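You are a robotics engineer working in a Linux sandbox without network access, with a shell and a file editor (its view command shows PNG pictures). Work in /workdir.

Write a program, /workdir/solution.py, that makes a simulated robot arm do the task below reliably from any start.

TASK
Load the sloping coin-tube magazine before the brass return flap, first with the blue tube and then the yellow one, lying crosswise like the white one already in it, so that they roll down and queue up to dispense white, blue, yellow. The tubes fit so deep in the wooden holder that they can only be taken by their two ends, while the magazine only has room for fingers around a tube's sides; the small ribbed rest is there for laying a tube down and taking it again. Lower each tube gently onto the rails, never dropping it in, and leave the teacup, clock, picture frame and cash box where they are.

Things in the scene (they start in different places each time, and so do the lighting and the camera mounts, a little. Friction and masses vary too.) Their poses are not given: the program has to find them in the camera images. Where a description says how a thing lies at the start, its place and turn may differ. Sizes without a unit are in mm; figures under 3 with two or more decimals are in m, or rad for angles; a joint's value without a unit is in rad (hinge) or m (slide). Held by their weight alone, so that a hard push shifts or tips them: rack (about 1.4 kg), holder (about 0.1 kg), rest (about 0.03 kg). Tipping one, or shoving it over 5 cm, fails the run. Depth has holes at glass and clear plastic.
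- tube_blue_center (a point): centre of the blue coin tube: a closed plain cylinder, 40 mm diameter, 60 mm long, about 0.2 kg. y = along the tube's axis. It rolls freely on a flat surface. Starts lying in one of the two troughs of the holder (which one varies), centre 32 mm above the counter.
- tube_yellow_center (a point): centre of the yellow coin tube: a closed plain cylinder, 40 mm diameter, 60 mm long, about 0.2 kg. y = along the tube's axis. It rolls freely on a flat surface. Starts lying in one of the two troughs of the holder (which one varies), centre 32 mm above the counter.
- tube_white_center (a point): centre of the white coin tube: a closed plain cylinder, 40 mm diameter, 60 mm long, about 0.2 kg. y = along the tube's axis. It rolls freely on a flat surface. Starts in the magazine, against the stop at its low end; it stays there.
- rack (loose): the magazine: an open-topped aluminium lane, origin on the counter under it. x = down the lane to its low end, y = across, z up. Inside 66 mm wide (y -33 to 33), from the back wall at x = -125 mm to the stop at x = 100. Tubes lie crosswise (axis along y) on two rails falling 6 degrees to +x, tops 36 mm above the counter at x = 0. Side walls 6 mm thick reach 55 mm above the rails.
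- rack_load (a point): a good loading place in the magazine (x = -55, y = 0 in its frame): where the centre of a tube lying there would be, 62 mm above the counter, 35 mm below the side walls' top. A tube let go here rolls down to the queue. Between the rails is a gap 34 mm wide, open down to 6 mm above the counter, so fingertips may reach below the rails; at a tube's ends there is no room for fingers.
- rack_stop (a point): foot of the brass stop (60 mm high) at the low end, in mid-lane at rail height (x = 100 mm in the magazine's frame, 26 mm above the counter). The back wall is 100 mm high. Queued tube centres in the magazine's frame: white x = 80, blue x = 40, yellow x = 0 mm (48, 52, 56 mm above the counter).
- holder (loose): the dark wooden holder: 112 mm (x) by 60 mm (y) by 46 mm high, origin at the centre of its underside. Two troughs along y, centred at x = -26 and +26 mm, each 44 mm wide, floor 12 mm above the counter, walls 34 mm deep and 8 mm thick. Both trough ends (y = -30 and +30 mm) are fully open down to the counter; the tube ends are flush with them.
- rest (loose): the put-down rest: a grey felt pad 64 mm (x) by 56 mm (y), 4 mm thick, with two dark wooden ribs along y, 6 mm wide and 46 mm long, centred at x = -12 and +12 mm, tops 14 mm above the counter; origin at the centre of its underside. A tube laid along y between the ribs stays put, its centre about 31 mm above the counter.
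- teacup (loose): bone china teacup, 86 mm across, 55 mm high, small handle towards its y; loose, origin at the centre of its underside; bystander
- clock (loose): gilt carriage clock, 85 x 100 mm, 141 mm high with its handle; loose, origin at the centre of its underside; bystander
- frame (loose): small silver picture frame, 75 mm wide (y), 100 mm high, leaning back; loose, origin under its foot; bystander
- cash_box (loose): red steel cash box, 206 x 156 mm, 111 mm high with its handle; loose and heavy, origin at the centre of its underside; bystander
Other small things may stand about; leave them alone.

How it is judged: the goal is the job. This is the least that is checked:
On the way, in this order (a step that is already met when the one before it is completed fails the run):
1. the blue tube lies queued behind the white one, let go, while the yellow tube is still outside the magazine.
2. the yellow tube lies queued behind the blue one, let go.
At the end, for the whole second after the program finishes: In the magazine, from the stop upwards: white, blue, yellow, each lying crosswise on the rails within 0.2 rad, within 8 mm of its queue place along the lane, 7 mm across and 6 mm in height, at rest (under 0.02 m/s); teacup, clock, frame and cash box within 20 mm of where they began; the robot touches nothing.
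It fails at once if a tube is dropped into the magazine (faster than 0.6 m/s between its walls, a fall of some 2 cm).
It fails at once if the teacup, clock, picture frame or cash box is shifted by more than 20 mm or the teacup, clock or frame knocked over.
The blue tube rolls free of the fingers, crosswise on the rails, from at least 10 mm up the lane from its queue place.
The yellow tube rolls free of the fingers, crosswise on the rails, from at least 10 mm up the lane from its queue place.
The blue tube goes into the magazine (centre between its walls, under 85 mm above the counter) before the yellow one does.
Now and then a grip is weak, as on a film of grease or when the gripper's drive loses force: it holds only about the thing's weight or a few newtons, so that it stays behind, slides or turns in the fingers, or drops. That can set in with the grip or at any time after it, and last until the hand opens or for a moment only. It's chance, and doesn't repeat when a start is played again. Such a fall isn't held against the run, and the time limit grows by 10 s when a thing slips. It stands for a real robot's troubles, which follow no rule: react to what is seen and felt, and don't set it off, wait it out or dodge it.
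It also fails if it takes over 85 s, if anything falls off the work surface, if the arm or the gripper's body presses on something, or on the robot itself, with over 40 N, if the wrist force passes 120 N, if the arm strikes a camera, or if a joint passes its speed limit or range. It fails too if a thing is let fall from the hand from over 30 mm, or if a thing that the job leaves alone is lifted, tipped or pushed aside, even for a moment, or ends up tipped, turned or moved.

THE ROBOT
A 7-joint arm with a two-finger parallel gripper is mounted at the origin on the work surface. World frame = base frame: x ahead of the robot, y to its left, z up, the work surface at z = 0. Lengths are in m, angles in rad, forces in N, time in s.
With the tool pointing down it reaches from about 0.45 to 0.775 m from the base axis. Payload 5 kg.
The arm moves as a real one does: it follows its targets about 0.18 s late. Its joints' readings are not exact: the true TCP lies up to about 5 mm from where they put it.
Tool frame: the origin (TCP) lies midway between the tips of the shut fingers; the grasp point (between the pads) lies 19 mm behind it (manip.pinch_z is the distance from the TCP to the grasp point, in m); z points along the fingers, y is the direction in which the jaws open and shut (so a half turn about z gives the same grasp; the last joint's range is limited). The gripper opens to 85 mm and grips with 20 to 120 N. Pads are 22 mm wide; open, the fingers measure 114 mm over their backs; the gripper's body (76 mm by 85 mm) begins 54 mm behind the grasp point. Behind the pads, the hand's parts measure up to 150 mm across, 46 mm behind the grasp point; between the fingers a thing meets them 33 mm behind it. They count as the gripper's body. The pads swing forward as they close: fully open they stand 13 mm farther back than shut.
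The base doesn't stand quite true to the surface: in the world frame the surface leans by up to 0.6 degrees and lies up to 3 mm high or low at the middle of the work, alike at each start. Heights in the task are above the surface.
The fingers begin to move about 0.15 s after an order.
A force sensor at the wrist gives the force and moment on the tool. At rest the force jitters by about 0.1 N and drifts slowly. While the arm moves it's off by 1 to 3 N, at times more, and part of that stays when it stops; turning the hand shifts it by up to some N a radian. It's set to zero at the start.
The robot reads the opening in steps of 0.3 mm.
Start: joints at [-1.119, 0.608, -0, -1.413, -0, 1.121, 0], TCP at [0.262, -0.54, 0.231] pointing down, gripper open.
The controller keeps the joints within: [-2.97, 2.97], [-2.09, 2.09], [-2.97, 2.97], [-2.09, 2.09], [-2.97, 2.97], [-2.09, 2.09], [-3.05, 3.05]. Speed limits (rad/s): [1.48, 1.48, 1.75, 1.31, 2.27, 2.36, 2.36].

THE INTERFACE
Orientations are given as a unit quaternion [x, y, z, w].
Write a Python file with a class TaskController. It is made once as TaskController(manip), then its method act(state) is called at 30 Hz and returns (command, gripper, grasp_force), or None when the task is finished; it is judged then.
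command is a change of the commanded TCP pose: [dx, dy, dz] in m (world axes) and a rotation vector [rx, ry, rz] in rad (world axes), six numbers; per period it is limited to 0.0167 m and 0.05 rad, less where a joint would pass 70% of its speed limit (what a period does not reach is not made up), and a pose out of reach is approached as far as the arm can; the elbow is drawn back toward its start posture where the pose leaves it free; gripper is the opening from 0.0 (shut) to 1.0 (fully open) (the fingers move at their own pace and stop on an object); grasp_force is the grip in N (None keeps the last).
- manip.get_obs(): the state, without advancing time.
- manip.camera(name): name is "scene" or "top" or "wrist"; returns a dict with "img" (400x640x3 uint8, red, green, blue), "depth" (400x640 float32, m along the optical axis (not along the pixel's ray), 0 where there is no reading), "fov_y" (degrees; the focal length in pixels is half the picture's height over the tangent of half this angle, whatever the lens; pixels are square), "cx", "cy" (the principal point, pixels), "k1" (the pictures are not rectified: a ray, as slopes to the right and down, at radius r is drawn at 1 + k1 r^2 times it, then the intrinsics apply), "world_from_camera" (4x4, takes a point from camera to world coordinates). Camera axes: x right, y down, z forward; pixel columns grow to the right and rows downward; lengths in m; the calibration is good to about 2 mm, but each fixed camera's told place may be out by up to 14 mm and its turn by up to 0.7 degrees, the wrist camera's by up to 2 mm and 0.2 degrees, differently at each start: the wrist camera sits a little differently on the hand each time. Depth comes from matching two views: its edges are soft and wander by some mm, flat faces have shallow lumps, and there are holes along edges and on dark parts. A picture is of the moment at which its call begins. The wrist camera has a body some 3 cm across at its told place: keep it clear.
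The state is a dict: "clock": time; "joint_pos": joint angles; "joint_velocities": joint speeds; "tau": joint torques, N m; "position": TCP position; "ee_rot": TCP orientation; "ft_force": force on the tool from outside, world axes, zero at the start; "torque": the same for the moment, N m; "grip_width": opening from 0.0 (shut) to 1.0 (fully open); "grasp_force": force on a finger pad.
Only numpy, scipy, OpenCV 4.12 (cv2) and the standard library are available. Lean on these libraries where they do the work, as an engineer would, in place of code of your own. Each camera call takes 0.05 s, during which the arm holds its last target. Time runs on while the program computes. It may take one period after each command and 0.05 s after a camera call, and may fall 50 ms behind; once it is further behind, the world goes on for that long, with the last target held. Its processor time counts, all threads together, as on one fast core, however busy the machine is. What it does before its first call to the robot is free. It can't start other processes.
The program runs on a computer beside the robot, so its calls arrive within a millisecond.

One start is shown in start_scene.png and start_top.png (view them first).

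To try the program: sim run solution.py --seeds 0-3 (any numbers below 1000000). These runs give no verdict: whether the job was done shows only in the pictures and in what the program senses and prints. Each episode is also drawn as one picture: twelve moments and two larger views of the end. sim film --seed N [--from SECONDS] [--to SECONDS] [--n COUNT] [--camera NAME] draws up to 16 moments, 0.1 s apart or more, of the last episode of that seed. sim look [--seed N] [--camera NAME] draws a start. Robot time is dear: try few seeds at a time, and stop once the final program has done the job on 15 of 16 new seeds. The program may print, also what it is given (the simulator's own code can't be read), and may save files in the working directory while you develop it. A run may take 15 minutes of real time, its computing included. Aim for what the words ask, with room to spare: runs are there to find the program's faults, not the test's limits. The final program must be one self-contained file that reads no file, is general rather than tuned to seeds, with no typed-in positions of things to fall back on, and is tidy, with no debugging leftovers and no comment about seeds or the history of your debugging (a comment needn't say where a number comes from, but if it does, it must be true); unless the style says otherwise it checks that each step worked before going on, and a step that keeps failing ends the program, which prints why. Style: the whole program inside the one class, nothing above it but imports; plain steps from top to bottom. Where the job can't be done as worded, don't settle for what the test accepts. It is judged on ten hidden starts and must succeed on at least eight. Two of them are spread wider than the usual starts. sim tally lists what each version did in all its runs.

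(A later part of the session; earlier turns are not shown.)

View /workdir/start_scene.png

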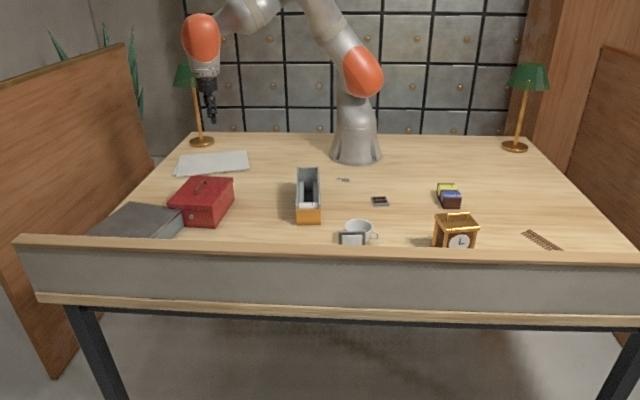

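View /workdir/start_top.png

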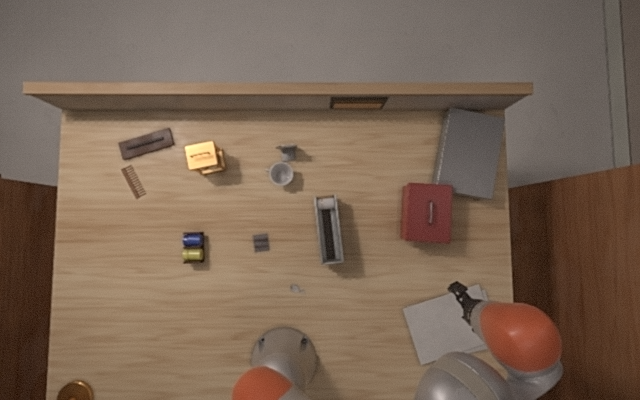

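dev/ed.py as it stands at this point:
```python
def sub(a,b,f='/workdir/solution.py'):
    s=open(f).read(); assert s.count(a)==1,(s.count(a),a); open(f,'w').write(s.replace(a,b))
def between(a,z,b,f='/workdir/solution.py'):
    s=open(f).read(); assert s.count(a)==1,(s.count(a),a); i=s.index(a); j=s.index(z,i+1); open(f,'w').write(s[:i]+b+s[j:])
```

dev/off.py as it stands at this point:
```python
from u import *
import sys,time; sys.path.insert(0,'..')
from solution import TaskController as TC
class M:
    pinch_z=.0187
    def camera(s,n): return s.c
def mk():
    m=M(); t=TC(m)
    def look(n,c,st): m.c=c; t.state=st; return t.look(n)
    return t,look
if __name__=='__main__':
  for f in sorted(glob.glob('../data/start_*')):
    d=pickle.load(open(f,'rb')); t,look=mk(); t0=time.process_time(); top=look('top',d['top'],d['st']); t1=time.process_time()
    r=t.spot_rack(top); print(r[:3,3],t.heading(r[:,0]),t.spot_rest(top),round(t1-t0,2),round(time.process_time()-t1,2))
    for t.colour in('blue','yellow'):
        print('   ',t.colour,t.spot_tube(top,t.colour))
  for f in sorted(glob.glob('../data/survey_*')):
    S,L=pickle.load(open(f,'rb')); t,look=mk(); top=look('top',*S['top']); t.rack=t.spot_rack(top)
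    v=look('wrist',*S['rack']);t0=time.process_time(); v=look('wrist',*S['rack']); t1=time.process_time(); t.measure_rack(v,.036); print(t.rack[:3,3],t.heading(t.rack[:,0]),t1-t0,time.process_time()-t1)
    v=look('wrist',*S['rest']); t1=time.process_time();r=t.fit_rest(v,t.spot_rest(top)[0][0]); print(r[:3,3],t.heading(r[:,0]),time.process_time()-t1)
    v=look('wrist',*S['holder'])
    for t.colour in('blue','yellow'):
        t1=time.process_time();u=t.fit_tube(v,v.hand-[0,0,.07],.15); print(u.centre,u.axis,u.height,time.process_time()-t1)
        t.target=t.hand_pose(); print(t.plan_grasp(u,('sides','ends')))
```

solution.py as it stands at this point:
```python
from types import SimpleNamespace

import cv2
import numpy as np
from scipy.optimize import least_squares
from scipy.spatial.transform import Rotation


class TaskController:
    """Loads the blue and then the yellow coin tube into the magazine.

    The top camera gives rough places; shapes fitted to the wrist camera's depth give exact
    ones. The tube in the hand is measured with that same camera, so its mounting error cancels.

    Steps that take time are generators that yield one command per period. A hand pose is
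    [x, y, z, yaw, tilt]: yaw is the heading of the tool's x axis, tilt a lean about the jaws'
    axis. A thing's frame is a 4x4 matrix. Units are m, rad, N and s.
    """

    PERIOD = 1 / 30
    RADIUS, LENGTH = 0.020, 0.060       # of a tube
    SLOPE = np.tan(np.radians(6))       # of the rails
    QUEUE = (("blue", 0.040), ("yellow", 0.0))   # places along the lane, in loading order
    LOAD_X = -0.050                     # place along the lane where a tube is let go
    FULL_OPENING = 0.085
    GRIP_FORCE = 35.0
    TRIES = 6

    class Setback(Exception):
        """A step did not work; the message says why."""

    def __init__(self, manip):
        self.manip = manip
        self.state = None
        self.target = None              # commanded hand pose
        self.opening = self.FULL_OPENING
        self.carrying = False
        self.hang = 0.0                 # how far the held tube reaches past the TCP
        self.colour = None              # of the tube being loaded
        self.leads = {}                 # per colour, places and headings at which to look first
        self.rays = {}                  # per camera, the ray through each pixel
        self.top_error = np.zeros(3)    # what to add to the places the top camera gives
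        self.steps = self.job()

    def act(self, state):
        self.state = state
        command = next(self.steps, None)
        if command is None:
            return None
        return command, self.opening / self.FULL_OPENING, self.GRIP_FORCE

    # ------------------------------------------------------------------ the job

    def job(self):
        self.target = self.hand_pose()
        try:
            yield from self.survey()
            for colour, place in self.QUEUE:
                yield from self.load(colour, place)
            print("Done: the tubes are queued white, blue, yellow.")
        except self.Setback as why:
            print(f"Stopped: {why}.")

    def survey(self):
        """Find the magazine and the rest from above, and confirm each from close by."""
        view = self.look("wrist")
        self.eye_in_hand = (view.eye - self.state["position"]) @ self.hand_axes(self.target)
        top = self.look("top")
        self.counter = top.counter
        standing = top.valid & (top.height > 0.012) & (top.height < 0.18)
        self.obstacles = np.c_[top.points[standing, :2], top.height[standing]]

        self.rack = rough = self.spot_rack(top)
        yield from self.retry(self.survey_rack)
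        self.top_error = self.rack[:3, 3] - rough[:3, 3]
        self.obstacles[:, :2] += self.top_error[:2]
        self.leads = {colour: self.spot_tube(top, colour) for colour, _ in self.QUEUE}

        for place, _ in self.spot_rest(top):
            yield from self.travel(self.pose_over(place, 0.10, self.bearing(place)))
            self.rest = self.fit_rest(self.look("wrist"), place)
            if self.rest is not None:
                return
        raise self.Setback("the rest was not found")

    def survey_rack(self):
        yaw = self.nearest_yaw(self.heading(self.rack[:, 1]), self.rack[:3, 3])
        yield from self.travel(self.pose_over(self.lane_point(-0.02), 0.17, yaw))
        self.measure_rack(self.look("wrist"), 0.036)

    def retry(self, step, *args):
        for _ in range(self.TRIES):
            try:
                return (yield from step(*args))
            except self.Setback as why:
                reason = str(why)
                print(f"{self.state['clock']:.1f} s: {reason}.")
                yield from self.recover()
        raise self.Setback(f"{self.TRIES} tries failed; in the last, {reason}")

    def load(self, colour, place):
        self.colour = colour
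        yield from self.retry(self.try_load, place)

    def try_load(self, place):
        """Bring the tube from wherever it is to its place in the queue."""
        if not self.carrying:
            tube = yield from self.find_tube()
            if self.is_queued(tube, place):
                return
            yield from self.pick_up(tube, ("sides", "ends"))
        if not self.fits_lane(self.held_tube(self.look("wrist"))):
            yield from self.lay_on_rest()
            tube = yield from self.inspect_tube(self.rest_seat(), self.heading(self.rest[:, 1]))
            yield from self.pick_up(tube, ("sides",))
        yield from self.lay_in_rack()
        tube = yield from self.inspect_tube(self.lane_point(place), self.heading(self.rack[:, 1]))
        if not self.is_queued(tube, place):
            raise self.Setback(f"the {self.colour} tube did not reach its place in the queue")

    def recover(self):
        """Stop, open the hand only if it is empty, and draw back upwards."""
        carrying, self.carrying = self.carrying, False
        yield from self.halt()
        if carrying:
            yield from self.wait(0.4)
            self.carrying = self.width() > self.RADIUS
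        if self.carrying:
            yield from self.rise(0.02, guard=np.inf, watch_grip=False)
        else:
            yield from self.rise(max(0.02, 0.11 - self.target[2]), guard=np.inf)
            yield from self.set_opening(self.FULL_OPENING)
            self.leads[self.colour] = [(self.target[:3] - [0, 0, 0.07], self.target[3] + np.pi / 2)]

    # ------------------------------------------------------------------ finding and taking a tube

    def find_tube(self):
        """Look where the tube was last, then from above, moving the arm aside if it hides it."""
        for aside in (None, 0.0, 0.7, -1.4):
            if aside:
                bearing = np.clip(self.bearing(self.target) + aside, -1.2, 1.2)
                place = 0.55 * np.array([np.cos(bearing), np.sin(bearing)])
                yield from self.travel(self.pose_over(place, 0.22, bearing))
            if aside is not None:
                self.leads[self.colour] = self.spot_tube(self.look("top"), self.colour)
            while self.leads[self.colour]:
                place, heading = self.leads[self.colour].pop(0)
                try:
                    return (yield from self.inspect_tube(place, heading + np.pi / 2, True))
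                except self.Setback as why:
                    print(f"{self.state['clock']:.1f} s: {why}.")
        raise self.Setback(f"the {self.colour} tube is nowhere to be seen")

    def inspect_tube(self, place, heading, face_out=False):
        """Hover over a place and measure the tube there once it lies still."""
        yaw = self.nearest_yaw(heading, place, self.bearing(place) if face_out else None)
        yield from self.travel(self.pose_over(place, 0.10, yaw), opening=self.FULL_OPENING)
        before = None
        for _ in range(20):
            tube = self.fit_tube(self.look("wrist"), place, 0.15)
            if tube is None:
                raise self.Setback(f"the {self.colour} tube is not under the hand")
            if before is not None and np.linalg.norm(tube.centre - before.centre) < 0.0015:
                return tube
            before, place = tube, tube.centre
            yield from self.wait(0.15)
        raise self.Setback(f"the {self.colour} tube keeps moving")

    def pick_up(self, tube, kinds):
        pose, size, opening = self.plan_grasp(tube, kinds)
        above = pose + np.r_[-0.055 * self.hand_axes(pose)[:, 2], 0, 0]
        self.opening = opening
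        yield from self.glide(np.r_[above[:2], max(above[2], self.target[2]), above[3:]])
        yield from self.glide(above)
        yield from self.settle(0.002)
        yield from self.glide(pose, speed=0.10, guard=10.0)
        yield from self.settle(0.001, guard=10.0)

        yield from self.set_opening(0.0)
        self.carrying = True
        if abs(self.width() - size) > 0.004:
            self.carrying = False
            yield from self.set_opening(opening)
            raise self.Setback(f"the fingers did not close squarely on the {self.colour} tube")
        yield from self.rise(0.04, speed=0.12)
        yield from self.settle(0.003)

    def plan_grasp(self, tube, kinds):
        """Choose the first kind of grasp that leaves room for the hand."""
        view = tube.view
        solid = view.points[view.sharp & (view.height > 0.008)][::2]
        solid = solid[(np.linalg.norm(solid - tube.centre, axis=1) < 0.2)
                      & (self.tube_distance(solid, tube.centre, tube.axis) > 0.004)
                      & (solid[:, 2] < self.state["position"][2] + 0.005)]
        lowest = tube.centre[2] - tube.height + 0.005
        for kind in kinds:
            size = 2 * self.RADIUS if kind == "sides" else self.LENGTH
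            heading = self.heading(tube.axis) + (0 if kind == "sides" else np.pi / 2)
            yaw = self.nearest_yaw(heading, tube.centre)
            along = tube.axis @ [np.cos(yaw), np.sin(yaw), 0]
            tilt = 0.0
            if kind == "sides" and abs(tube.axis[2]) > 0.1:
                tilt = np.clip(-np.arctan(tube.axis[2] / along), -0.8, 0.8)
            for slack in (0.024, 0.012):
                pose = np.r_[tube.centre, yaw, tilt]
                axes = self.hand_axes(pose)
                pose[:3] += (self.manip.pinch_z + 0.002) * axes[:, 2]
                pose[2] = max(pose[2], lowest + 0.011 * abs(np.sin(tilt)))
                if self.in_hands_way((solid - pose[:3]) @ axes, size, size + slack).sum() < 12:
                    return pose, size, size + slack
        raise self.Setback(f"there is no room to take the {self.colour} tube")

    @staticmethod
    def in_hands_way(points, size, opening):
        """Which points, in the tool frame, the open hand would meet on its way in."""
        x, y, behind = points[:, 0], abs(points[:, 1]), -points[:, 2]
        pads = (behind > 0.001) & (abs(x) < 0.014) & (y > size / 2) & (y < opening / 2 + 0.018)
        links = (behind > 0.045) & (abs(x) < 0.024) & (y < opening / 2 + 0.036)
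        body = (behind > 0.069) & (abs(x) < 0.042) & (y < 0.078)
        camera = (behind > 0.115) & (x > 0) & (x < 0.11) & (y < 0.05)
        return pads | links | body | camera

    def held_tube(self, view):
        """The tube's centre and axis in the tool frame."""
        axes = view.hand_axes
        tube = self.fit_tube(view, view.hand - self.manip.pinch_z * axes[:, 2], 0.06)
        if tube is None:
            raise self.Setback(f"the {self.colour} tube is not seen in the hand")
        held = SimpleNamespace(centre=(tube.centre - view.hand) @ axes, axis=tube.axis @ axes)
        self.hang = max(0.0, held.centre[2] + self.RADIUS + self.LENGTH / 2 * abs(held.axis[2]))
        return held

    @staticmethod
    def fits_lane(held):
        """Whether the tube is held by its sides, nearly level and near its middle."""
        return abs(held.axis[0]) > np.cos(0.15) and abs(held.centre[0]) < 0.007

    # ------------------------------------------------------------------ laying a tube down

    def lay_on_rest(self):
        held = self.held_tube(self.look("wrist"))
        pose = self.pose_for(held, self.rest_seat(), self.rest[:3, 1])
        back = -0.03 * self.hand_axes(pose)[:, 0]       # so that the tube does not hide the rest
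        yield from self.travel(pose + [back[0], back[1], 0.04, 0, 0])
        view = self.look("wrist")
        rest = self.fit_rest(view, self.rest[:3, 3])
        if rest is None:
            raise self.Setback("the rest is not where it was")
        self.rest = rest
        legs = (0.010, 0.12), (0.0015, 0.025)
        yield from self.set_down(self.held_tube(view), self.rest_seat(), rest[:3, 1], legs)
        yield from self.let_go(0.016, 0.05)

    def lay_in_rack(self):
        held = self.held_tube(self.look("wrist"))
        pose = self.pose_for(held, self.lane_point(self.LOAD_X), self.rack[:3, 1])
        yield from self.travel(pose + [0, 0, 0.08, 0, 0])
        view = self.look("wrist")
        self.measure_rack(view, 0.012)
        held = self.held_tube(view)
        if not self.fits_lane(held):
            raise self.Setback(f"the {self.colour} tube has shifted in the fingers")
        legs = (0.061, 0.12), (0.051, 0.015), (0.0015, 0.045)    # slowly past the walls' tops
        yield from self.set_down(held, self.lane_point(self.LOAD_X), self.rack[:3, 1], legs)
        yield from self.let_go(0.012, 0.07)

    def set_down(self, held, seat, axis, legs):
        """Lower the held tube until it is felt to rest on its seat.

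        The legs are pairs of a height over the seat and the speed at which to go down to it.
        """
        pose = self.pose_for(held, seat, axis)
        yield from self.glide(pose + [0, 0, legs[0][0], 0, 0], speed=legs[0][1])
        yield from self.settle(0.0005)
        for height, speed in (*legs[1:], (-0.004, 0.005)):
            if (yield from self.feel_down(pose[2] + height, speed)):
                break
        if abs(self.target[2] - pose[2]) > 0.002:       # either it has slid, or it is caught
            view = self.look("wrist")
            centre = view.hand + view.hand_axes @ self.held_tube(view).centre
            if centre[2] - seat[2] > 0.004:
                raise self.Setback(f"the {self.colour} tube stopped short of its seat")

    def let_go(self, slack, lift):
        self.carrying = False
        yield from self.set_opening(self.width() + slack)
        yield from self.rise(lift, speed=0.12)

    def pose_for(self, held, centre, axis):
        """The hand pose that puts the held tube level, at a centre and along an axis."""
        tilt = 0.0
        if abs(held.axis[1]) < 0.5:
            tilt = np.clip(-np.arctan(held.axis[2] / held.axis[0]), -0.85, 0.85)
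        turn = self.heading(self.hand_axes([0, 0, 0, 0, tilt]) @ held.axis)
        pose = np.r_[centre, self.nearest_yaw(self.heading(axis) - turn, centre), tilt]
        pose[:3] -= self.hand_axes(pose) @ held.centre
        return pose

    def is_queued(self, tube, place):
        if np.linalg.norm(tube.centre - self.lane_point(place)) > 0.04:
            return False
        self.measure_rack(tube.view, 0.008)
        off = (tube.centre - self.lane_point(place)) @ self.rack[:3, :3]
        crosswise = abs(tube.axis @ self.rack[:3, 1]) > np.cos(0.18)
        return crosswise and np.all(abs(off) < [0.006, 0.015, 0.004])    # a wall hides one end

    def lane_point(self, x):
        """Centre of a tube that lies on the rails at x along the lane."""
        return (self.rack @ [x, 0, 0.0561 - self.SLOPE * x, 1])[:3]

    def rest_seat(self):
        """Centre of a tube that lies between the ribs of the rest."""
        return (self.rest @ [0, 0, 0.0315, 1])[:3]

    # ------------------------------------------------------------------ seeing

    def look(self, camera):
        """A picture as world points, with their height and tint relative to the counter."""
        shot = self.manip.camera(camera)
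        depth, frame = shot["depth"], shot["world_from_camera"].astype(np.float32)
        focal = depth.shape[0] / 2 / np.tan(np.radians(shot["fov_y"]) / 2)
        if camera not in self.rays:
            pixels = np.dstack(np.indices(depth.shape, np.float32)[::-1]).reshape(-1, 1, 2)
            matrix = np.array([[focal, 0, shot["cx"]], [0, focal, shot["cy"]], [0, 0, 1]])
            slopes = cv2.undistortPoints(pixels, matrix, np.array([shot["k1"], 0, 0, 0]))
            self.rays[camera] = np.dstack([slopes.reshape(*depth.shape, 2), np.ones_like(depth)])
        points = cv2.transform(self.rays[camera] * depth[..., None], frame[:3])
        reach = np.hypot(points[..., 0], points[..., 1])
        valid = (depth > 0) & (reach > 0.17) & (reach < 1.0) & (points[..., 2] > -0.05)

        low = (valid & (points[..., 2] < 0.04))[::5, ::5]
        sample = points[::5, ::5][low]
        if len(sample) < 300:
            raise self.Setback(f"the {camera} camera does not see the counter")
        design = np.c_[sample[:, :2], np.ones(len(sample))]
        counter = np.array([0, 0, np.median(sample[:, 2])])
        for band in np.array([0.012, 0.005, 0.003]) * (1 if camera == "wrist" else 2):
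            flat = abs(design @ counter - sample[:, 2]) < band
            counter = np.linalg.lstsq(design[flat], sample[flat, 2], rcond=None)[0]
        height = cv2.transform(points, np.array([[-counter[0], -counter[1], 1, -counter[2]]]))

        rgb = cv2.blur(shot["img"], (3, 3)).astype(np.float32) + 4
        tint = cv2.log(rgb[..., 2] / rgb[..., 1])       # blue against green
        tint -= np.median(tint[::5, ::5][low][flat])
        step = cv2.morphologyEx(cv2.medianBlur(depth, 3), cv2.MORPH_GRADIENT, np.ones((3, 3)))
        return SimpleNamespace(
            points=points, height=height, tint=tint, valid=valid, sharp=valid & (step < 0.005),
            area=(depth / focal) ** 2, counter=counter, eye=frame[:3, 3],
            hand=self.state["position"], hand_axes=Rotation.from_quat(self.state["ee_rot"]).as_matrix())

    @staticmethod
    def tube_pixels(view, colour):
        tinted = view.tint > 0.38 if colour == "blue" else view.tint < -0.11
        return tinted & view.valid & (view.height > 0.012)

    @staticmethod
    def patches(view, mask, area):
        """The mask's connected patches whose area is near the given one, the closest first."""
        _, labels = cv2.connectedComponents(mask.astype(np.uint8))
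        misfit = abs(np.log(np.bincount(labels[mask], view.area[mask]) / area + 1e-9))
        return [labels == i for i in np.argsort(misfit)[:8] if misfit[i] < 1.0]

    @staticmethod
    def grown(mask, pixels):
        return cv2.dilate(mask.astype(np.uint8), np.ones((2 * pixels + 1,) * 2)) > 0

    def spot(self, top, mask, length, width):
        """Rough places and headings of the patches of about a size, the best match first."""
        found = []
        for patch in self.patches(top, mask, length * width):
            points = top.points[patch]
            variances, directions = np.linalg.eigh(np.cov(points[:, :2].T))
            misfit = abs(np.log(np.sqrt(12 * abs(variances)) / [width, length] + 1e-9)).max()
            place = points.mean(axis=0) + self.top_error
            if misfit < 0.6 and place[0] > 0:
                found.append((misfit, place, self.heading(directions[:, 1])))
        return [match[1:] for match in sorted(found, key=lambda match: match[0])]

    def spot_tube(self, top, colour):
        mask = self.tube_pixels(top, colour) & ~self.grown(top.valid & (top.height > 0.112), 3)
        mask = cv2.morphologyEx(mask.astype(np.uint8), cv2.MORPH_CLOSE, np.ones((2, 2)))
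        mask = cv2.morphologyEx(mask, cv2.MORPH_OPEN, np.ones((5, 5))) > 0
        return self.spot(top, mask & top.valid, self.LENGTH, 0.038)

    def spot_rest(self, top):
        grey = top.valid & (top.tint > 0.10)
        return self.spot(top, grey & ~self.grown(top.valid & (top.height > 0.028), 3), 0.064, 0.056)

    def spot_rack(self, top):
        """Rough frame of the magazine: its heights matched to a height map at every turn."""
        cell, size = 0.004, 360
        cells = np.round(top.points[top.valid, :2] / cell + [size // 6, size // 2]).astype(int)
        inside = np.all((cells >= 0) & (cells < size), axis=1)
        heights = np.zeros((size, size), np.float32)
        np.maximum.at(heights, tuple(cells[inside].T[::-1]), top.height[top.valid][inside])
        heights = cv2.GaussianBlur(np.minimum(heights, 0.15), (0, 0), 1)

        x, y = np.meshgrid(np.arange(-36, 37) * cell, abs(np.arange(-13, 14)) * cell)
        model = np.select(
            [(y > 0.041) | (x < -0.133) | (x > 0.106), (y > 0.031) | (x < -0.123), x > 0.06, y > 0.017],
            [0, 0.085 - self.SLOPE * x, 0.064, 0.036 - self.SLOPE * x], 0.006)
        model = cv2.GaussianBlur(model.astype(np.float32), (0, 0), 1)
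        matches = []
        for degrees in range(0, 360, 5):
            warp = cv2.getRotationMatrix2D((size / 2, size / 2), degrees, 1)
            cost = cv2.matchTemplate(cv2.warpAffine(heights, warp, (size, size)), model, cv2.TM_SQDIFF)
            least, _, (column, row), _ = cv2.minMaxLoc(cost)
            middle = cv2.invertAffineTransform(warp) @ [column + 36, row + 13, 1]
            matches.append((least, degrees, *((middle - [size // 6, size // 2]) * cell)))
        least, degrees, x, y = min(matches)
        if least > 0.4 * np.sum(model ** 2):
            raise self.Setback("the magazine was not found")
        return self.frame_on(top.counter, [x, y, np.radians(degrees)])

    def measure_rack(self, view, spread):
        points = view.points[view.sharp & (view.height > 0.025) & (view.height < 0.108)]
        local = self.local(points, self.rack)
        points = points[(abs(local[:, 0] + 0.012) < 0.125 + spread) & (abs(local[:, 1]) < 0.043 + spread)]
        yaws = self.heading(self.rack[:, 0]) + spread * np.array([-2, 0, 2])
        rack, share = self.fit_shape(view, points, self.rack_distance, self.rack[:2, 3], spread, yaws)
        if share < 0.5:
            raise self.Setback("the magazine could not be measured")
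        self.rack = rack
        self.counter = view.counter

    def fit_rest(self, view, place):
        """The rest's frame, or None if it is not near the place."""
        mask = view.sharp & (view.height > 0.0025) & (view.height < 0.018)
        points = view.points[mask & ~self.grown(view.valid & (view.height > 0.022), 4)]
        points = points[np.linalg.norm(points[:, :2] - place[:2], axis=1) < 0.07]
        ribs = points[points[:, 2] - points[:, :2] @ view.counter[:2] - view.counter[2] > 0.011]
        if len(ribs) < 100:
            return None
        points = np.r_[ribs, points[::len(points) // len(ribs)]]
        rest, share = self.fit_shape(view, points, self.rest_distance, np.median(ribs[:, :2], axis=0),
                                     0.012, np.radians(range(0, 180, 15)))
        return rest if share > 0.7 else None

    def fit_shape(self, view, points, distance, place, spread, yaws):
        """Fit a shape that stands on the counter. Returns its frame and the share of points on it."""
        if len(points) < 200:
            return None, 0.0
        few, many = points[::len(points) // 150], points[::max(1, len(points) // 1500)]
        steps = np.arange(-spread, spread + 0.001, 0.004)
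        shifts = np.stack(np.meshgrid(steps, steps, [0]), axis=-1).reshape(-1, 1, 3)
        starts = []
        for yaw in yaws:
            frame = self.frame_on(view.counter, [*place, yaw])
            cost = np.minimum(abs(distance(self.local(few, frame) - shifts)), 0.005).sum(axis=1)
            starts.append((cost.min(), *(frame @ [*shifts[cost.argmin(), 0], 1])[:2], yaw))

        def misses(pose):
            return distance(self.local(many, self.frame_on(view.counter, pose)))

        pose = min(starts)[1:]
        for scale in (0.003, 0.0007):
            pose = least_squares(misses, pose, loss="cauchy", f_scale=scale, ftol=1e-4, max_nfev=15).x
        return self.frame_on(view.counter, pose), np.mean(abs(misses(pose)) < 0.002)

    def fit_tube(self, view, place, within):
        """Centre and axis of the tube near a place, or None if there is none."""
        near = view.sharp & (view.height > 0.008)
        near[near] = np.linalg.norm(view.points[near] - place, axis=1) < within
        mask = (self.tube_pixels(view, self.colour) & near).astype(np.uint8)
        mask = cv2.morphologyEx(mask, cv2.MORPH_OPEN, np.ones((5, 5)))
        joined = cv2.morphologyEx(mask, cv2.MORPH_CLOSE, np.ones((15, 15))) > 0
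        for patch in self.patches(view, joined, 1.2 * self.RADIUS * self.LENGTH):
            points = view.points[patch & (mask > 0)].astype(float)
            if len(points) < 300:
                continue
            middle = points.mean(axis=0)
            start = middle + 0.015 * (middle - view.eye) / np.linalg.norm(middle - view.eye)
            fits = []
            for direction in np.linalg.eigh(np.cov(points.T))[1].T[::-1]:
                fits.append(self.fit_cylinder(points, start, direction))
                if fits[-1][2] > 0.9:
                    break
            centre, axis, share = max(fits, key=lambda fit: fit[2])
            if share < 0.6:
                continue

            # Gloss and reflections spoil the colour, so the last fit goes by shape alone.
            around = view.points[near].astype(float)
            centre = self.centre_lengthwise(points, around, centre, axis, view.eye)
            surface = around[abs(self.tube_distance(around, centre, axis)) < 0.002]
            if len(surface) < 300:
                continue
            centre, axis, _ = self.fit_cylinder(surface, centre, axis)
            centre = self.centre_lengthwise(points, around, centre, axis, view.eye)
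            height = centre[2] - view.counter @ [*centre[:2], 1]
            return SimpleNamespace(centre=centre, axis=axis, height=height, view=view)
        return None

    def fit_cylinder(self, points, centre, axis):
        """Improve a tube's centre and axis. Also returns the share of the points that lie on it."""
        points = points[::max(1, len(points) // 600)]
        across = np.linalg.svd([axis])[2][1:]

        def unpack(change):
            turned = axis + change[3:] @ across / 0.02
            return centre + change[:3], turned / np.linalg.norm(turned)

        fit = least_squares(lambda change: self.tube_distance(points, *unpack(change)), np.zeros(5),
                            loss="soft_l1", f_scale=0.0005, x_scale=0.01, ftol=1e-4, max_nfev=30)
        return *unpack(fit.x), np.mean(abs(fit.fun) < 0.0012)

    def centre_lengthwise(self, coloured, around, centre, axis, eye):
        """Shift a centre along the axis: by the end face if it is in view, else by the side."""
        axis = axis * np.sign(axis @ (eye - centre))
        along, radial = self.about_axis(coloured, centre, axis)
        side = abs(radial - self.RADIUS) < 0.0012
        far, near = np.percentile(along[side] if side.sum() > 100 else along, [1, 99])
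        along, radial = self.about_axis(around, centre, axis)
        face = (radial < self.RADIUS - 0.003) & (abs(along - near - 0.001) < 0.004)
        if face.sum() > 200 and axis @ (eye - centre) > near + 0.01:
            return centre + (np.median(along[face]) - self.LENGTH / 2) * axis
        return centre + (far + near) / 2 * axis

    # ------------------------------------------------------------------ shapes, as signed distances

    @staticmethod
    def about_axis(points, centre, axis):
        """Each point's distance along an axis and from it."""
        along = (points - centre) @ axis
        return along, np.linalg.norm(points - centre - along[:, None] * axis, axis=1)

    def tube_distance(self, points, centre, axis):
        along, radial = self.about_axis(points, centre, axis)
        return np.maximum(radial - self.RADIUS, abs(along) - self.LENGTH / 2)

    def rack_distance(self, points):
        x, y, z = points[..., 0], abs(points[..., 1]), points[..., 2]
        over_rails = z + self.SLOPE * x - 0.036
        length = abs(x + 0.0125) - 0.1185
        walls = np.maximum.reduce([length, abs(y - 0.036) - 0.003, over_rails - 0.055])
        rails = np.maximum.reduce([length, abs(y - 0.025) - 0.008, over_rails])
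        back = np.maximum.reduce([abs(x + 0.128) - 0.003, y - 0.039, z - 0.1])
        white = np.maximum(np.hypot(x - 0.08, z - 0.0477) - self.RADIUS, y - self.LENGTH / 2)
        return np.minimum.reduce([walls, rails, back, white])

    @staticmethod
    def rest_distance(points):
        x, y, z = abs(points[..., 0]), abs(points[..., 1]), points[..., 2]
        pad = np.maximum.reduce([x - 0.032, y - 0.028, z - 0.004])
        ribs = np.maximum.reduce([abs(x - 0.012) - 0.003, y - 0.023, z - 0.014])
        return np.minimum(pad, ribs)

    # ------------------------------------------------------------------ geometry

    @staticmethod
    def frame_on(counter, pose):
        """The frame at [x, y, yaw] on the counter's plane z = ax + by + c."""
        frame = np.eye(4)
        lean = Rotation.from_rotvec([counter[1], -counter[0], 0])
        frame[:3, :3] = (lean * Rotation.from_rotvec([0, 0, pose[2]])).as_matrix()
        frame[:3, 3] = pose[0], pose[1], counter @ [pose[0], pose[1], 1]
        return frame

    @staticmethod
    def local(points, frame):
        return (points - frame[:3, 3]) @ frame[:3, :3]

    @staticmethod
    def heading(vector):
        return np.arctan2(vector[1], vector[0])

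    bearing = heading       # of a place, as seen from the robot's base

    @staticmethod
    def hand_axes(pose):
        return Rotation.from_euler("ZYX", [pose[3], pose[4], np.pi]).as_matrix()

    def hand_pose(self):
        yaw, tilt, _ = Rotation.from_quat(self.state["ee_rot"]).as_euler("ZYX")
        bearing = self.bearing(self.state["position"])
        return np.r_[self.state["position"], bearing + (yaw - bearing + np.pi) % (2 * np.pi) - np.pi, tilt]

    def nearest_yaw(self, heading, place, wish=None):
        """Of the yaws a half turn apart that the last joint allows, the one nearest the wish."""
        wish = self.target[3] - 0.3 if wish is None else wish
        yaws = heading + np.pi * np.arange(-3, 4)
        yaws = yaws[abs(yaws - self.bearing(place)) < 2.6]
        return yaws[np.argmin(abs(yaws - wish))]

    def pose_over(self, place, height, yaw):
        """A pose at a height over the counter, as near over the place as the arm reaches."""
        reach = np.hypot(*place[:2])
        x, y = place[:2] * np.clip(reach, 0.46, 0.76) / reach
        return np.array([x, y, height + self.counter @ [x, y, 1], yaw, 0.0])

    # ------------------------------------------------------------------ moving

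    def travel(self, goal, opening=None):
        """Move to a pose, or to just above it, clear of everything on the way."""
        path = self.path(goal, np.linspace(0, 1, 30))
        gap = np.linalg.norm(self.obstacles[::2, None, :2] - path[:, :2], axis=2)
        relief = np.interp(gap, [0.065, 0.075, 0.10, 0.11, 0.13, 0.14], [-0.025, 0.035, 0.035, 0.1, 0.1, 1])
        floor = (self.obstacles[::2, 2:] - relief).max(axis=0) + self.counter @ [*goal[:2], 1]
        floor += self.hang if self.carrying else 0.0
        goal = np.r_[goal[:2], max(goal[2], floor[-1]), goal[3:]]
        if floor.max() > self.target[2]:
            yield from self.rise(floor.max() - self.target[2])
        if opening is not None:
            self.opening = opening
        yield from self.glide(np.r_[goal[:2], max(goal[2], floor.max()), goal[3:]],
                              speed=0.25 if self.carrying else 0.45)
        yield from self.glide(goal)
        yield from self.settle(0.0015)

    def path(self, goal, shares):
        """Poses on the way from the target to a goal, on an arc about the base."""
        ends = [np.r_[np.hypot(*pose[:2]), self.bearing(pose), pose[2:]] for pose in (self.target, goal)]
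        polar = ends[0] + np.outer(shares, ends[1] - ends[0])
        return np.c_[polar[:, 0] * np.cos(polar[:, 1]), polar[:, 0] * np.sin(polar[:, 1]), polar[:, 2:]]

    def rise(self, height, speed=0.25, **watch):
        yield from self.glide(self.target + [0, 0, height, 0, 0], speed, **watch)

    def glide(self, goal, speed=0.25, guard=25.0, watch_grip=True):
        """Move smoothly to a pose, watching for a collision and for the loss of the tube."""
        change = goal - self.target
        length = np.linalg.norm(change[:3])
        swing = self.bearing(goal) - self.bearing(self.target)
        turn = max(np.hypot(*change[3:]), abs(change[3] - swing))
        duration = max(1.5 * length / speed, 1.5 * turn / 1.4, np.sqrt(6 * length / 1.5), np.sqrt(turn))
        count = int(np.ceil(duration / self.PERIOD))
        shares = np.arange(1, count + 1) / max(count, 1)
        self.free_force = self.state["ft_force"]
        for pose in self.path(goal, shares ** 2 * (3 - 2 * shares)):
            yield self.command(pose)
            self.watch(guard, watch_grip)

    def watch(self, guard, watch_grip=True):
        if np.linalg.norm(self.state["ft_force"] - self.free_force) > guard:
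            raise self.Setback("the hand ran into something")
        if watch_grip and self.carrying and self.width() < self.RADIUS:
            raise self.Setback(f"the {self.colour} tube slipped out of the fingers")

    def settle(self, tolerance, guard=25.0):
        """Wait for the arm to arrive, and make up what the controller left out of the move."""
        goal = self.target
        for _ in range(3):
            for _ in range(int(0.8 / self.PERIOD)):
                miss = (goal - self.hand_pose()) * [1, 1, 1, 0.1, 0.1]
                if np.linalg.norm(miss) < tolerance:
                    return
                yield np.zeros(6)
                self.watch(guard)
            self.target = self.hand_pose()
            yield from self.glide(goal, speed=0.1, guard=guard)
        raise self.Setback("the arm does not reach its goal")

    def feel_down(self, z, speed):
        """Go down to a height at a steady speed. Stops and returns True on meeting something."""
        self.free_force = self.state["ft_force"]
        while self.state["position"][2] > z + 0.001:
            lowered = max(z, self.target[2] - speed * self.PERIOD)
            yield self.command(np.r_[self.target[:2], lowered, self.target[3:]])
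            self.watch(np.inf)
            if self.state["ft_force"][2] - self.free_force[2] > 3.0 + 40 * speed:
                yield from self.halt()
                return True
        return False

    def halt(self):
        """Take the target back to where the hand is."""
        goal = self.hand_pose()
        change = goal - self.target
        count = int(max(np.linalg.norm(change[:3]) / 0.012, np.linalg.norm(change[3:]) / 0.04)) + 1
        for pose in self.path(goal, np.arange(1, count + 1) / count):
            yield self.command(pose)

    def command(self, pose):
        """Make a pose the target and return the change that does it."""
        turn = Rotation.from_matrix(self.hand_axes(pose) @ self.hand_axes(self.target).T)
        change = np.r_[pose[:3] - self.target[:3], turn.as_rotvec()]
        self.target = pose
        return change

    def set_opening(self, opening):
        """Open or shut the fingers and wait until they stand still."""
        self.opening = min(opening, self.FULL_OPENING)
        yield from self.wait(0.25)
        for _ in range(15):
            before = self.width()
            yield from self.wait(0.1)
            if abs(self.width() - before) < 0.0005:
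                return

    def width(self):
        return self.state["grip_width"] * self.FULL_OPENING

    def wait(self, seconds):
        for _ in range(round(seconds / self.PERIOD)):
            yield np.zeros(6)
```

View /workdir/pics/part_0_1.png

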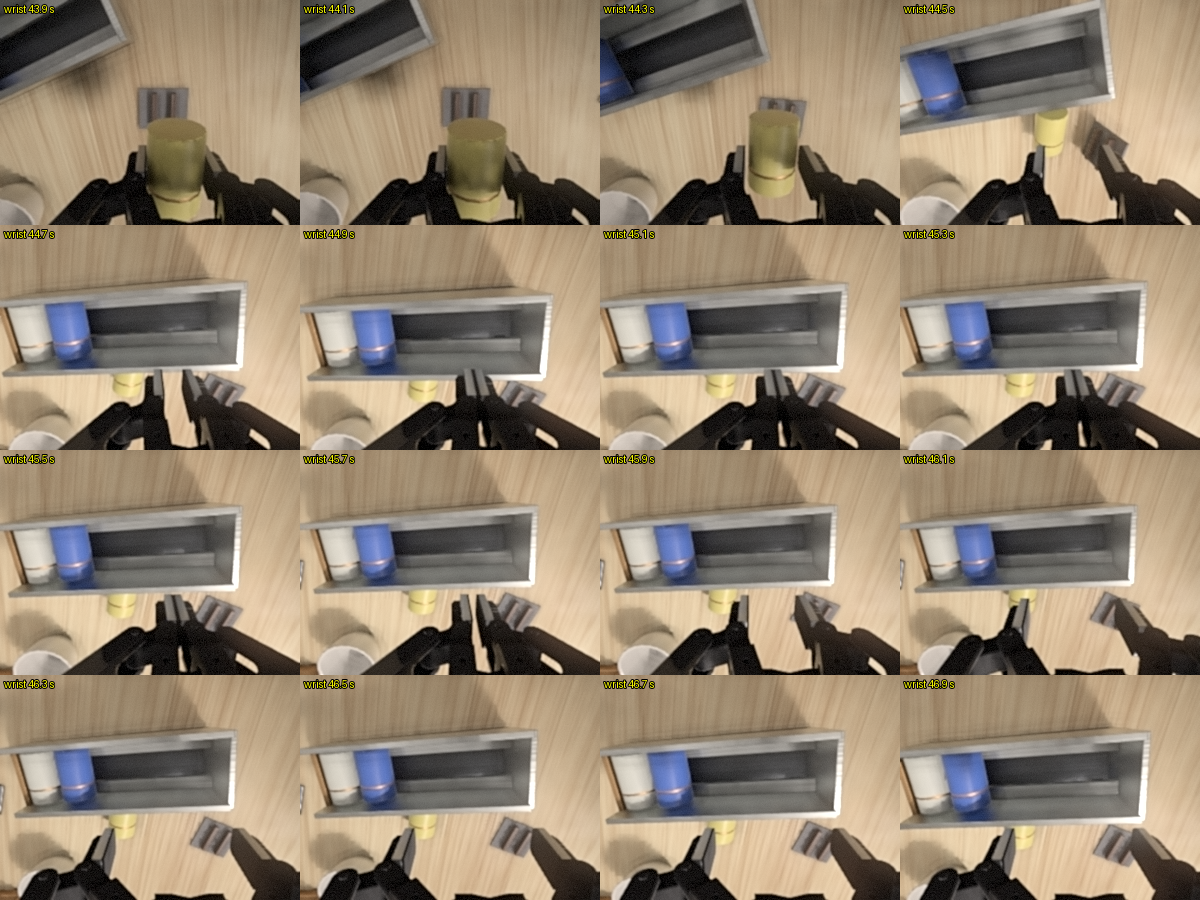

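```bash
cd /workdir/dev; python3 - <<'E'
from ed import *
sub('''from types import SimpleNamespace
''','''from itertools import product
from types import SimpleNamespace
''')
sub('''        view = self.look("wrist")
        self.eye_in_hand = (view.eye - self.state["position"]) @ self.hand_axes(self.target)
''','')
sub('''        self.leads = {colour: self.spot_tube(top, colour) for colour, _ in self.QUEUE}
''','''        for colour, _ in self.QUEUE:
            self.leads[colour] = [
                (place, self.nearest_yaw(heading + np.pi / 2, place, self.bearing(place)))
                for place, heading in self.spot_tube(top, colour)]
''')
sub('# per colour, places and headings at which to look first','# per colour, the places and yaws at which to look first')
between('    def load(self, colour, place):','    def try_load','')
sub('''                yield from self.load(colour, place)
''','''                self.colour = colour
                yield from self.retry(self.load, place)
''')
between('    def try_load','    # ------------------------------------------------------------------ laying','''    def load(self, place):
        """Bring the tube from wherever it is to its place in the queue."""
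        if not self.carrying:
            tube = yield from self.find_tube()
            if self.is_queued(tube, place):
                return
            yield from self.pick_up(tube)
        while not self.fits_lane(self.held_tube(self.look("wrist"))):
            yield from self.lay_on_rest()
            tube = yield from self.inspect_tube(self.rest_seat(), self.yaw_across(self.rest))
            yield from self.pick_up(tube)
        yield from self.lay_in_rack()
        tube = yield from self.inspect_tube(self.lane_point(place), self.yaw_across(self.rack))
        if not self.is_queued(tube, place):
            raise self.Setback(f"the {self.colour} tube did not reach its place in the queue")

    def recover(self):
        """Stop and draw back upwards; open the hand only if it is empty."""
        carrying, self.carrying = self.carrying, False
        yield from self.halt()
        yield from self.wait(0.2)
        if carrying and self.width() > self.RADIUS:
            yield from self.rise(0.02, guard=np.inf)
            self.carrying = True
        else:
            yield from self.rise(max(0.0, 0.12 - self.target[2]), guard=np.inf)
            self.opening = self.FULL_OPENING
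            yield from self.wait(0.4)

    # ------------------------------------------------------------------ finding and taking a tube

    def find_tube(self):
        """Look where the tube was last, then from above, moving the arm aside if it hides it."""
        leads = self.leads[self.colour]
        for aside in (None, 0.0, 0.7, -1.4):
            if aside:
                bearing = np.clip(self.bearing(self.target) + aside, -1.2, 1.2)
                place = 0.55 * np.array([np.cos(bearing), np.sin(bearing)])
                yield from self.travel(self.pose_over(place, 0.22, bearing))
            if aside is not None:
                spots = self.spot_tube(self.look("top"), self.colour)
                leads = [(place, self.bearing(place)) for place, _ in spots]
            for place, yaw in leads:
                try:
                    return (yield from self.inspect_tube(place, yaw))
                except self.Setback as why:
                    print(f"{self.state['clock']:.1f} s: {why}.")
        raise self.Setback(f"the {self.colour} tube is nowhere to be seen")

    def inspect_tube(self, place, yaw):
        """Hover over a place and measure the tube there once it lies still."""
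        self.opening = self.FULL_OPENING
        yield from self.travel(self.pose_over(place, 0.10, yaw))
        before = None
        for _ in range(30):
            tube = self.fit_tube(self.look("wrist"), place, 0.2)
            if tube is None:
                raise self.Setback(f"the {self.colour} tube is not under the hand")
            place = tube.centre
            self.leads[self.colour] = [(place, yaw)]
            hover = self.pose_over(place, 0.10, yaw)
            if np.linalg.norm(hover[:2] - self.target[:2]) > 0.05:
                yield from self.travel(hover)
            elif before is not None and np.linalg.norm(place - before) < 0.001:
                return tube
            else:
                yield from self.wait(0.15)
            before = place
        raise self.Setback(f"the {self.colour} tube keeps moving")

    def pick_up(self, tube):
        """Take the tube and lift it a little. If the grip is weak, put it straight back."""
        pose, size, self.opening = self.plan_grasp(tube)
        slack = self.opening - size
        yield from self.travel(pose + [0, 0, 0.06, 0, 0])
        yield from self.glide(pose, speed=0.12, guard=10.0)
        yield from self.settle(0.0015, guard=10.0)

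        yield from self.set_opening(0.0)
        if abs(self.width() - size) > 0.004 or self.state["grasp_force"] < self.GRIP_FORCE / 2:
            yield from self.set_opening(size + slack)
            raise self.Setback(f"the fingers did not get a firm hold of the {self.colour} tube")

        self.carrying = True
        yield from self.rise(0.03, speed=0.12)
        yield from self.settle(0.002)
        depth = (tube.centre - pose[:3]) @ self.hand_axes(pose)[:, 2]
        slid = self.held_tube(self.look("wrist")).centre[2] - depth
        if slid > 0.005 or self.state["grasp_force"] < self.GRIP_FORCE / 2:
            yield from self.feel_down(pose[2], 0.03)
            yield from self.let_go(slack, 0.05)
            raise self.Setback(f"the grip on the {self.colour} tube was weak")

    def plan_grasp(self, tube):
        """The plainest grasp with room for the hand: its pose, the width held and the opening."""
        view = tube.view
        tops = view.points[view.sharp & (view.height > 0.008)][::4]
        tops = tops[(np.linalg.norm(tops - tube.centre, axis=1) < 0.2)
                    & (self.tube_distance(tops, tube.centre, tube.axis) > 0.004)
                    & (np.linalg.norm(tops - view.hand + 0.05 * view.hand_axes[:, 2], axis=1) > 0.085)
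                    | (tops[:, 2] < view.hand[2]) & (self.tube_distance(tops, tube.centre, tube.axis) > 0.004)]
        solid = self.filled_down(tops)
        for pose, size in self.grasps(tube):
            wrist = pose[:3] - 0.3 * self.hand_axes(pose)[:, 2]
            if not 0.425 < np.hypot(*wrist[:2]) < 0.79:
                continue
            for slack in (0.024, 0.012):
                if self.in_hands_way(solid, pose, size, size + slack) < 10:
                    return pose, size, size + slack
        raise self.Setback(f"there is no room to take the {self.colour} tube")

    def grasps(self, tube):
        """Hand poses and widths for taking the tube: by its sides if possible, else by its ends.

        Leaning, off-centre and shallow grasps come last; they are for a tube that has fallen.
        """
        sides, ends = 2 * self.RADIUS, self.LENGTH
        ways = [(sides, 0, 0), (ends, 0, 0), (sides, 0, 0.014), (sides, 0, -0.014)]
        ways += [(size, lean, 0) for lean in (0.3, -0.3, 0.6, -0.6) for size in (ends, sides)]
        heading = self.heading(tube.axis)
        upright = abs(tube.axis[2]) > 0.9
        if upright:
            ways, heading = [(sides, 0.8, 0)], self.target[3]
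        for (size, lean, shift), lift, crossed in product(ways, (0, 0.008), range(1 + upright)):
            for yaw in self.yaws(heading + np.pi / 2 * (size == ends or crossed), tube.centre):
                tilt = lean
                if size == sides and not upright and abs(tube.axis[2]) > 0.05:
                    tilt -= np.arctan(tube.axis[2] / (tube.axis[:2] @ [np.cos(yaw), np.sin(yaw)]))
                pose = np.r_[tube.centre + shift * tube.axis, yaw, np.clip(tilt, -0.8, 0.8)]
                fingers = self.hand_axes(pose)[:, 2]
                extent = self.half_extent(tube.axis @ fingers)
                pose[:3] += (self.manip.pinch_z + min(0.002, 0.028 - extent)) * fingers
                lowest = tube.centre[2] - tube.height + 0.005 + 0.011 * abs(np.sin(pose[4]))
                pose[2] = max(pose[2], lowest) + lift
                yield pose, size

    def in_hands_way(self, points, pose, size, opening):
        """How many of the points lie where the hand would be, opened around a width."""
        x, y, z = ((points - pose[:3]) @ self.hand_axes(pose)).T
        y, behind = abs(y), -z
        pads = (behind > 0.001) & (abs(x) < 0.014) & (y > size / 2) & (y < opening / 2 + 0.018)
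        links = (behind > 0.045) & (abs(x) < 0.024) & (y < opening / 2 + 0.036)
        body = (behind > 0.069) & (abs(x) < 0.042) & (y < 0.078)
        camera = (behind > 0.115) & (x > -0.055) & (x < 0.11) & (y < 0.055)
        return np.sum(pads | links | body | camera)

    @staticmethod
    def filled_down(tops):
        """The points together with columns under them, as things are solid to the counter."""
        return np.concatenate([tops * [1, 1, share] for share in np.linspace(1, 0.25, 6)])

    def held_tube(self, view):
        """The tube's centre and axis in the tool frame."""
        axes = view.hand_axes
        tube = self.fit_tube(view, view.hand - 0.015 * axes[:, 2], 0.055)
        if tube is None:
            raise self.Setback(f"the {self.colour} tube is not seen in the hand")
        held = SimpleNamespace(centre=(tube.centre - view.hand) @ axes, axis=tube.axis @ axes)
        self.hang = max(0.0, view.hand[2] - tube.centre[2] + self.half_extent(tube.axis[2]))
        return held

    def half_extent(self, cosine):
        """How far a tube reaches from its centre in a direction with this cosine to its axis."""
        return self.LENGTH / 2 * abs(cosine) + self.RADIUS * np.sqrt(max(0.0, 1 - cosine ** 2))

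    @staticmethod
    def fits_lane(held):
        """Whether the tube is held by its sides, nearly level and near its middle."""
        return abs(held.axis[0]) > np.cos(0.15) and abs(held.centre[0]) < 0.007

''')
sub('''        tops = tops[(np.linalg.norm(tops - tube.centre, axis=1) < 0.2)
                    & (self.tube_distance(tops, tube.centre, tube.axis) > 0.004)
                    & (np.linalg.norm(tops - view.hand + 0.05 * view.hand_axes[:, 2], axis=1) > 0.085)
                    | (tops[:, 2] < view.hand[2]) & (self.tube_distance(tops, tube.centre, tube.axis) > 0.004)]
        solid = self.filled_down(tops)
''','''        apart = self.tube_distance(tops, tube.centre, tube.axis)
        own_fingers = (tops[:, 2] > view.hand[2]) & (np.linalg.norm(tops - view.hand, axis=1) < 0.12)
        solid = self.filled_down(tops[(apart > 0.004) & (apart < 0.2) & ~own_fingers])
''')
sub('''        while not self.fits_lane(self.held_tube(self.look("wrist"))):
            yield from self.lay_on_rest()
''','''        held = self.held_tube(self.look("wrist"))
        if not self.fits_lane(held):
            yield from self.lay_on_rest(held)
''')
sub('''            yield from self.pick_up(tube)
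        held = self.held_tube(self.look("wrist"))
''','''            held = yield from self.pick_up(tube)
        else:
            held = self.held_tube(self.look("wrist"))
''')
sub('''            yield from self.pick_up(tube)
        yield from self.lay_in_rack()
''','''            held = yield from self.pick_up(tube)
            if not self.fits_lane(held):
                raise self.Setback(f"the {self.colour} tube could not be taken squarely by its sides")
        yield from self.lay_in_rack(held)
''')
sub('''        slid = self.held_tube(self.look("wrist")).centre[2] - depth
        if slid > 0.005 or''','''        held = self.held_tube(self.look("wrist"))
        if held.centre[2] - depth > 0.005 or''')
sub('''tube was weak")
''','''tube was weak")
        return held
''')
between('    def lay_on_rest(self):','        view = self.look("wrist")','''    def lay_on_rest(self, held):
        pose = self.pose_for(held, self.rest_seat(), self.rest[:3, 1])
        back = 0.03 * abs(held.axis[0]) * self.hand_axes(pose)[:, 0]    # keeps the rest in sight
        yield from self.travel(pose + [-back[0], -back[1], 0.055, 0, 0])
''')
sub('''    def lay_in_rack(self):
        held = self.held_tube(self.look("wrist"))
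''','''    def lay_in_rack(self, held):
''')
between('        pose = np.r_[centre, self.nearest_yaw','    def is_queued','''        poses = [np.r_[centre, yaw, tilt] for yaw in self.yaws(self.heading(axis) - turn, centre)]
        for pose in poses:
            pose[:3] -= self.hand_axes(pose) @ held.centre
        if abs(tilt) > 0.2:     # lean to the side that has more room
            solid = self.filled_down(self.obstacles + [0, 0, self.counter @ [*centre[:2], 1]])
            poses.sort(key=lambda pose: self.in_hands_way(solid, pose, self.LENGTH, self.LENGTH))
        return poses[0]

''')
between('    def nearest_yaw','    def pose_over','''    def yaws(self, heading, place, wish=None):
        """The yaws a half turn apart that the last joint allows, the nearest to a wish first."""
        if wish is None:
            wish = self.target[3] - 0.3     # a quarter turn always goes the same way
        yaws = heading + np.pi * np.arange(-3, 4)
        return sorted(yaws[abs(yaws - self.bearing(place)) < 2.75], key=lambda yaw: abs(yaw - wish))

    def yaw_across(self, frame):
        """The yaw for holding by its sides a tube that lies along a frame's y."""
        return self.yaws(self.heading(frame[:, 1]), frame[:, 3])[0]

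''')
sub('self.nearest_yaw(heading + np.pi / 2, place, self.bearing(place)))','self.yaws(heading + np.pi / 2, place, self.bearing(place))[0])')
sub('''        yaw = self.nearest_yaw(self.heading(self.rack[:, 1]), self.rack[:3, 3])
        yield from self.travel(self.pose_over(self.lane_point(-0.02), 0.17, yaw))
''','''        yield from self.travel(self.pose_over(self.lane_point(-0.02), 0.17, self.yaw_across(self.rack)))
''')
sub('np.clip(reach, 0.46, 0.76) / reach\n        return np.array([x, y, height + self.counter @ [x, y, 1], yaw, 0.0])',
    'np.clip(reach, 0.45, 0.76) / reach\n        yaw = np.clip(yaw, self.bearing(place) - 2.75, self.bearing(place) + 2.75)\n        return np.array([x, y, height + self.counter @ [x, y, 1], yaw, 0.0])')
sub('def travel(self, goal, opening=None):','def travel(self, goal):')
sub('''        if opening is not None:
            self.opening = opening
''','')
sub('''path[:, :2], axis=2)
''','''path[:, :2], axis=2)
        gap /= 1 + 2 * abs(path[:, 4])      # a leaning hand reaches out farther
''')
sub('''    def rise(self, height, speed=0.25, **watch):
        yield from self.glide(self.target + [0, 0, height, 0, 0], speed, **watch)

    def glide(self, goal, speed=0.25, guard=25.0, watch_grip=True):''','''    def rise(self, height, speed=0.25, guard=25.0):
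        yield from self.glide(self.target + [0, 0, height, 0, 0], speed, guard)

    def glide(self, goal, speed=0.25, guard=25.0):''')
sub('self.watch(guard, watch_grip)','self.watch(guard)')
between('    def watch(self','    def settle','''    def watch(self, guard):
        if np.linalg.norm(self.state["ft_force"] - self.free_force) > guard:
            raise self.Setback("the hand ran into something")
        if self.carrying and self.width() < self.RADIUS:
            raise self.Setback(f"the {self.colour} tube slipped out of the fingers")
        if self.carrying and self.state["grasp_force"] > 1.0:
            self.leads[self.colour] = [(self.state["position"], self.target[3])]

''')
sub('''    def plan_grasp(s, t, k):
        r = super().plan_grasp(t, k)''','''    def plan_grasp(s, t):
        r = super().plan_grasp(t)''','wrap.txt')
E
cat > v10.py <<'E'
from off import *
S,L=pickle.load(open(sys.argv[1],'rb')); t,look=mk(); t.colour=sys.argv[2]
for i,(n,c,st,wh) in enumerate(S):
    if n!='wrist' or st['grasp_force']>1:continue
    v=look(n,c,st); t.target=t.hand_pose(); u=t.fit_tube(v,v.hand-[0,0,.07],.2)
    if u:
        t0=time.process_time()
        try: r=t.plan_grasp(u)
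        except Exception as e: r=e
        print(i,round(st['clock'],1),u.centre,u.axis,r,round(time.process_time()-t0,2))
E
OMP_NUM_THREADS=1 python3 v10.py ../data/run_216733725 yellow; OMP_NUM_THREADS=1 python3 v10.py ../data/run_216733725 blue | head -5
```

```text
4 5.6 [0.5267 0.3197 0.0372] [-0.1148  0.9934  0.0015] (array([0.5267, 0.3197, 0.0165, 0.1151, 0.    ]), 0.06, 0.08399999999999999) 0.01
5 5.7 [0.5267 0.3196 0.0371] [-0.1168  0.9932  0.002 ] (array([0.5267, 0.3196, 0.0164, 0.1171, 0.    ]), 0.06, 0.08399999999999999) 0.01
8 12.8 [0.5226 0.3081 0.0363] [-0.3696 -0.0542  0.9276] there is no room to take the yellow tube 0.01
9 12.9 [0.5227 0.3083 0.0362] [-0.2991 -0.0389  0.9534] (array([0.5225, 0.2995, 0.0356, 1.5505, 0.8   ]), 0.04, 0.064) 0.02
15 28.6 [0.5266 0.3193 0.0374] [ 0.1146 -0.9934 -0.0023] (array([0.5266, 0.3193, 0.0167, 0.1149, 0.    ]), 0.06, 0.08399999999999999) 0.01
16 28.8 [0.5267 0.3193 0.0374] [ 0.1195 -0.9928  0.0023] (array([0.5267, 0.3193, 0.0167, 0.1198, 0.    ]), 0.06, 0.08399999999999999) 0.01
20 40.2 [ 0.4569 -0.0436  0.0352] [-0.1429 -0.9897 -0.0013] (array([ 0.4569, -0.0436,  0.0145, -1.7142,  0.    ]), 0.04, 0.064) 0.01
21 40.3 [ 0.4569 -0.0435  0.0352] [-0.1376 -0.9905 -0.0014] (array([ 0.4569, -0.0435,  0.0145, -1.7088,  0.    ]), 0.04, 0.064) 0.01
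26 50.8 [ 0.5916 -0.0681  0.0258] [ 0.0415 -0.9991 -0.0013] (array([ 0.5919, -0.0736,  0.0225,  1.6123,  0.3   ]), 0.04, 0.064) 0.12
27 50.9 [ 0.5915 -0.0681  0.0259] [ 0.0421 -0.9991  0.002 ] (array([ 0.5917, -0.0736,  0.0224,  1.613 ,  0.3   ]), 0.04, 0.064) 0.11
28 52.2 [ 0.5916 -0.0681  0.0258] [ 0.045  -0.999   0.0012] (array([ 0.5918, -0.0736,  0.0224,  1.6158,  0.3   ]), 0.04, 0.064) 0.11
29 52.4 [ 0.5916 -0.0681  0.0258] [ 0.0457 -0.9989  0.0029] (array([ 0.5918, -0.0736,  0.0224,  1.6165,  0.3   ]), 0.04, 0.064) 0.11
30 53.6 [ 0.5915 -0.0679  0.0258] [ 0.0451 -0.999   0.0046] (array([ 0.5918, -0.0735,  0.0224,  1.6159,  0.3   ]), 0.04, 0.064) 0.12
31 53.8 [ 0.5915 -0.068   0.0258] [ 0.0436 -0.999   0.0021] (array([ 0.5917, -0.0736,  0.0225,  1.6144,  0.3   ]), 0.04, 0.064) 0.11
32 55.1 [ 0.5915 -0.0681  0.0258] [ 0.0476 -0.9989  0.0022] (array([ 0.5917, -0.0737,  0.0225,  1.6184,  0.3   ]), 0.04, 0.064) 0.11
33 55.2 [ 0.5915 -0.068   0.0258] [ 0.0486 -0.9988  0.0019] (array([ 0.5918, -0.0735,  0.0224,  1.6194,  0.3   ]), 0.04, 0.064) 0.11
34 56.5 [ 0.5915 -0.0681  0.0258] [ 0.0477 -0.9989 -0.003 ] (array([ 0.5917, -0.0736,  0.0225,  1.6185,  0.3   ]), 0.04, 0.064) 0.11
35 56.7 [ 0.5915 -0.0679  0.0258] [ 0.0469 -0.9989 -0.0023] (array([ 0.5917, -0.0734,  0.0224,  1.6177,  0.3   ]), 0.04, 0.064) 0.11
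4 5.6 [0.4749 0.3135 0.0366] [-0.122   0.9925 -0.0023] (array([0.4749, 0.3135, 0.0159, 0.1223, 0.    ]), 0.06, 0.08399999999999999) 0.01
5 5.7 [0.4749 0.3134 0.0367] [ 0.1207 -0.9927  0.0023] (array([0.4749, 0.3134, 0.016 , 0.121 , 0.    ]), 0.06, 0.08399999999999999) 0.01
8 12.8 [0.4911 0.2278 0.0242] [ 0.0584 -0.9983  0.0092] (array([ 0.4911,  0.2278,  0.0096, -1.5124,  0.    ]), 0.04, 0.064) 0.0
9 12.9 [0.4911 0.2279 0.0242] [ 0.0613 -0.9981  0.0076] (array([ 0.4911,  0.2279,  0.0096, -1.5094,  0.    ]), 0.04, 0.064) 0.0
13 26.5 [ 0.6537 -0.1228  0.0586] [-0.2677  0.9635 -0.0074] there is no room to take the blue tube 0.21
```

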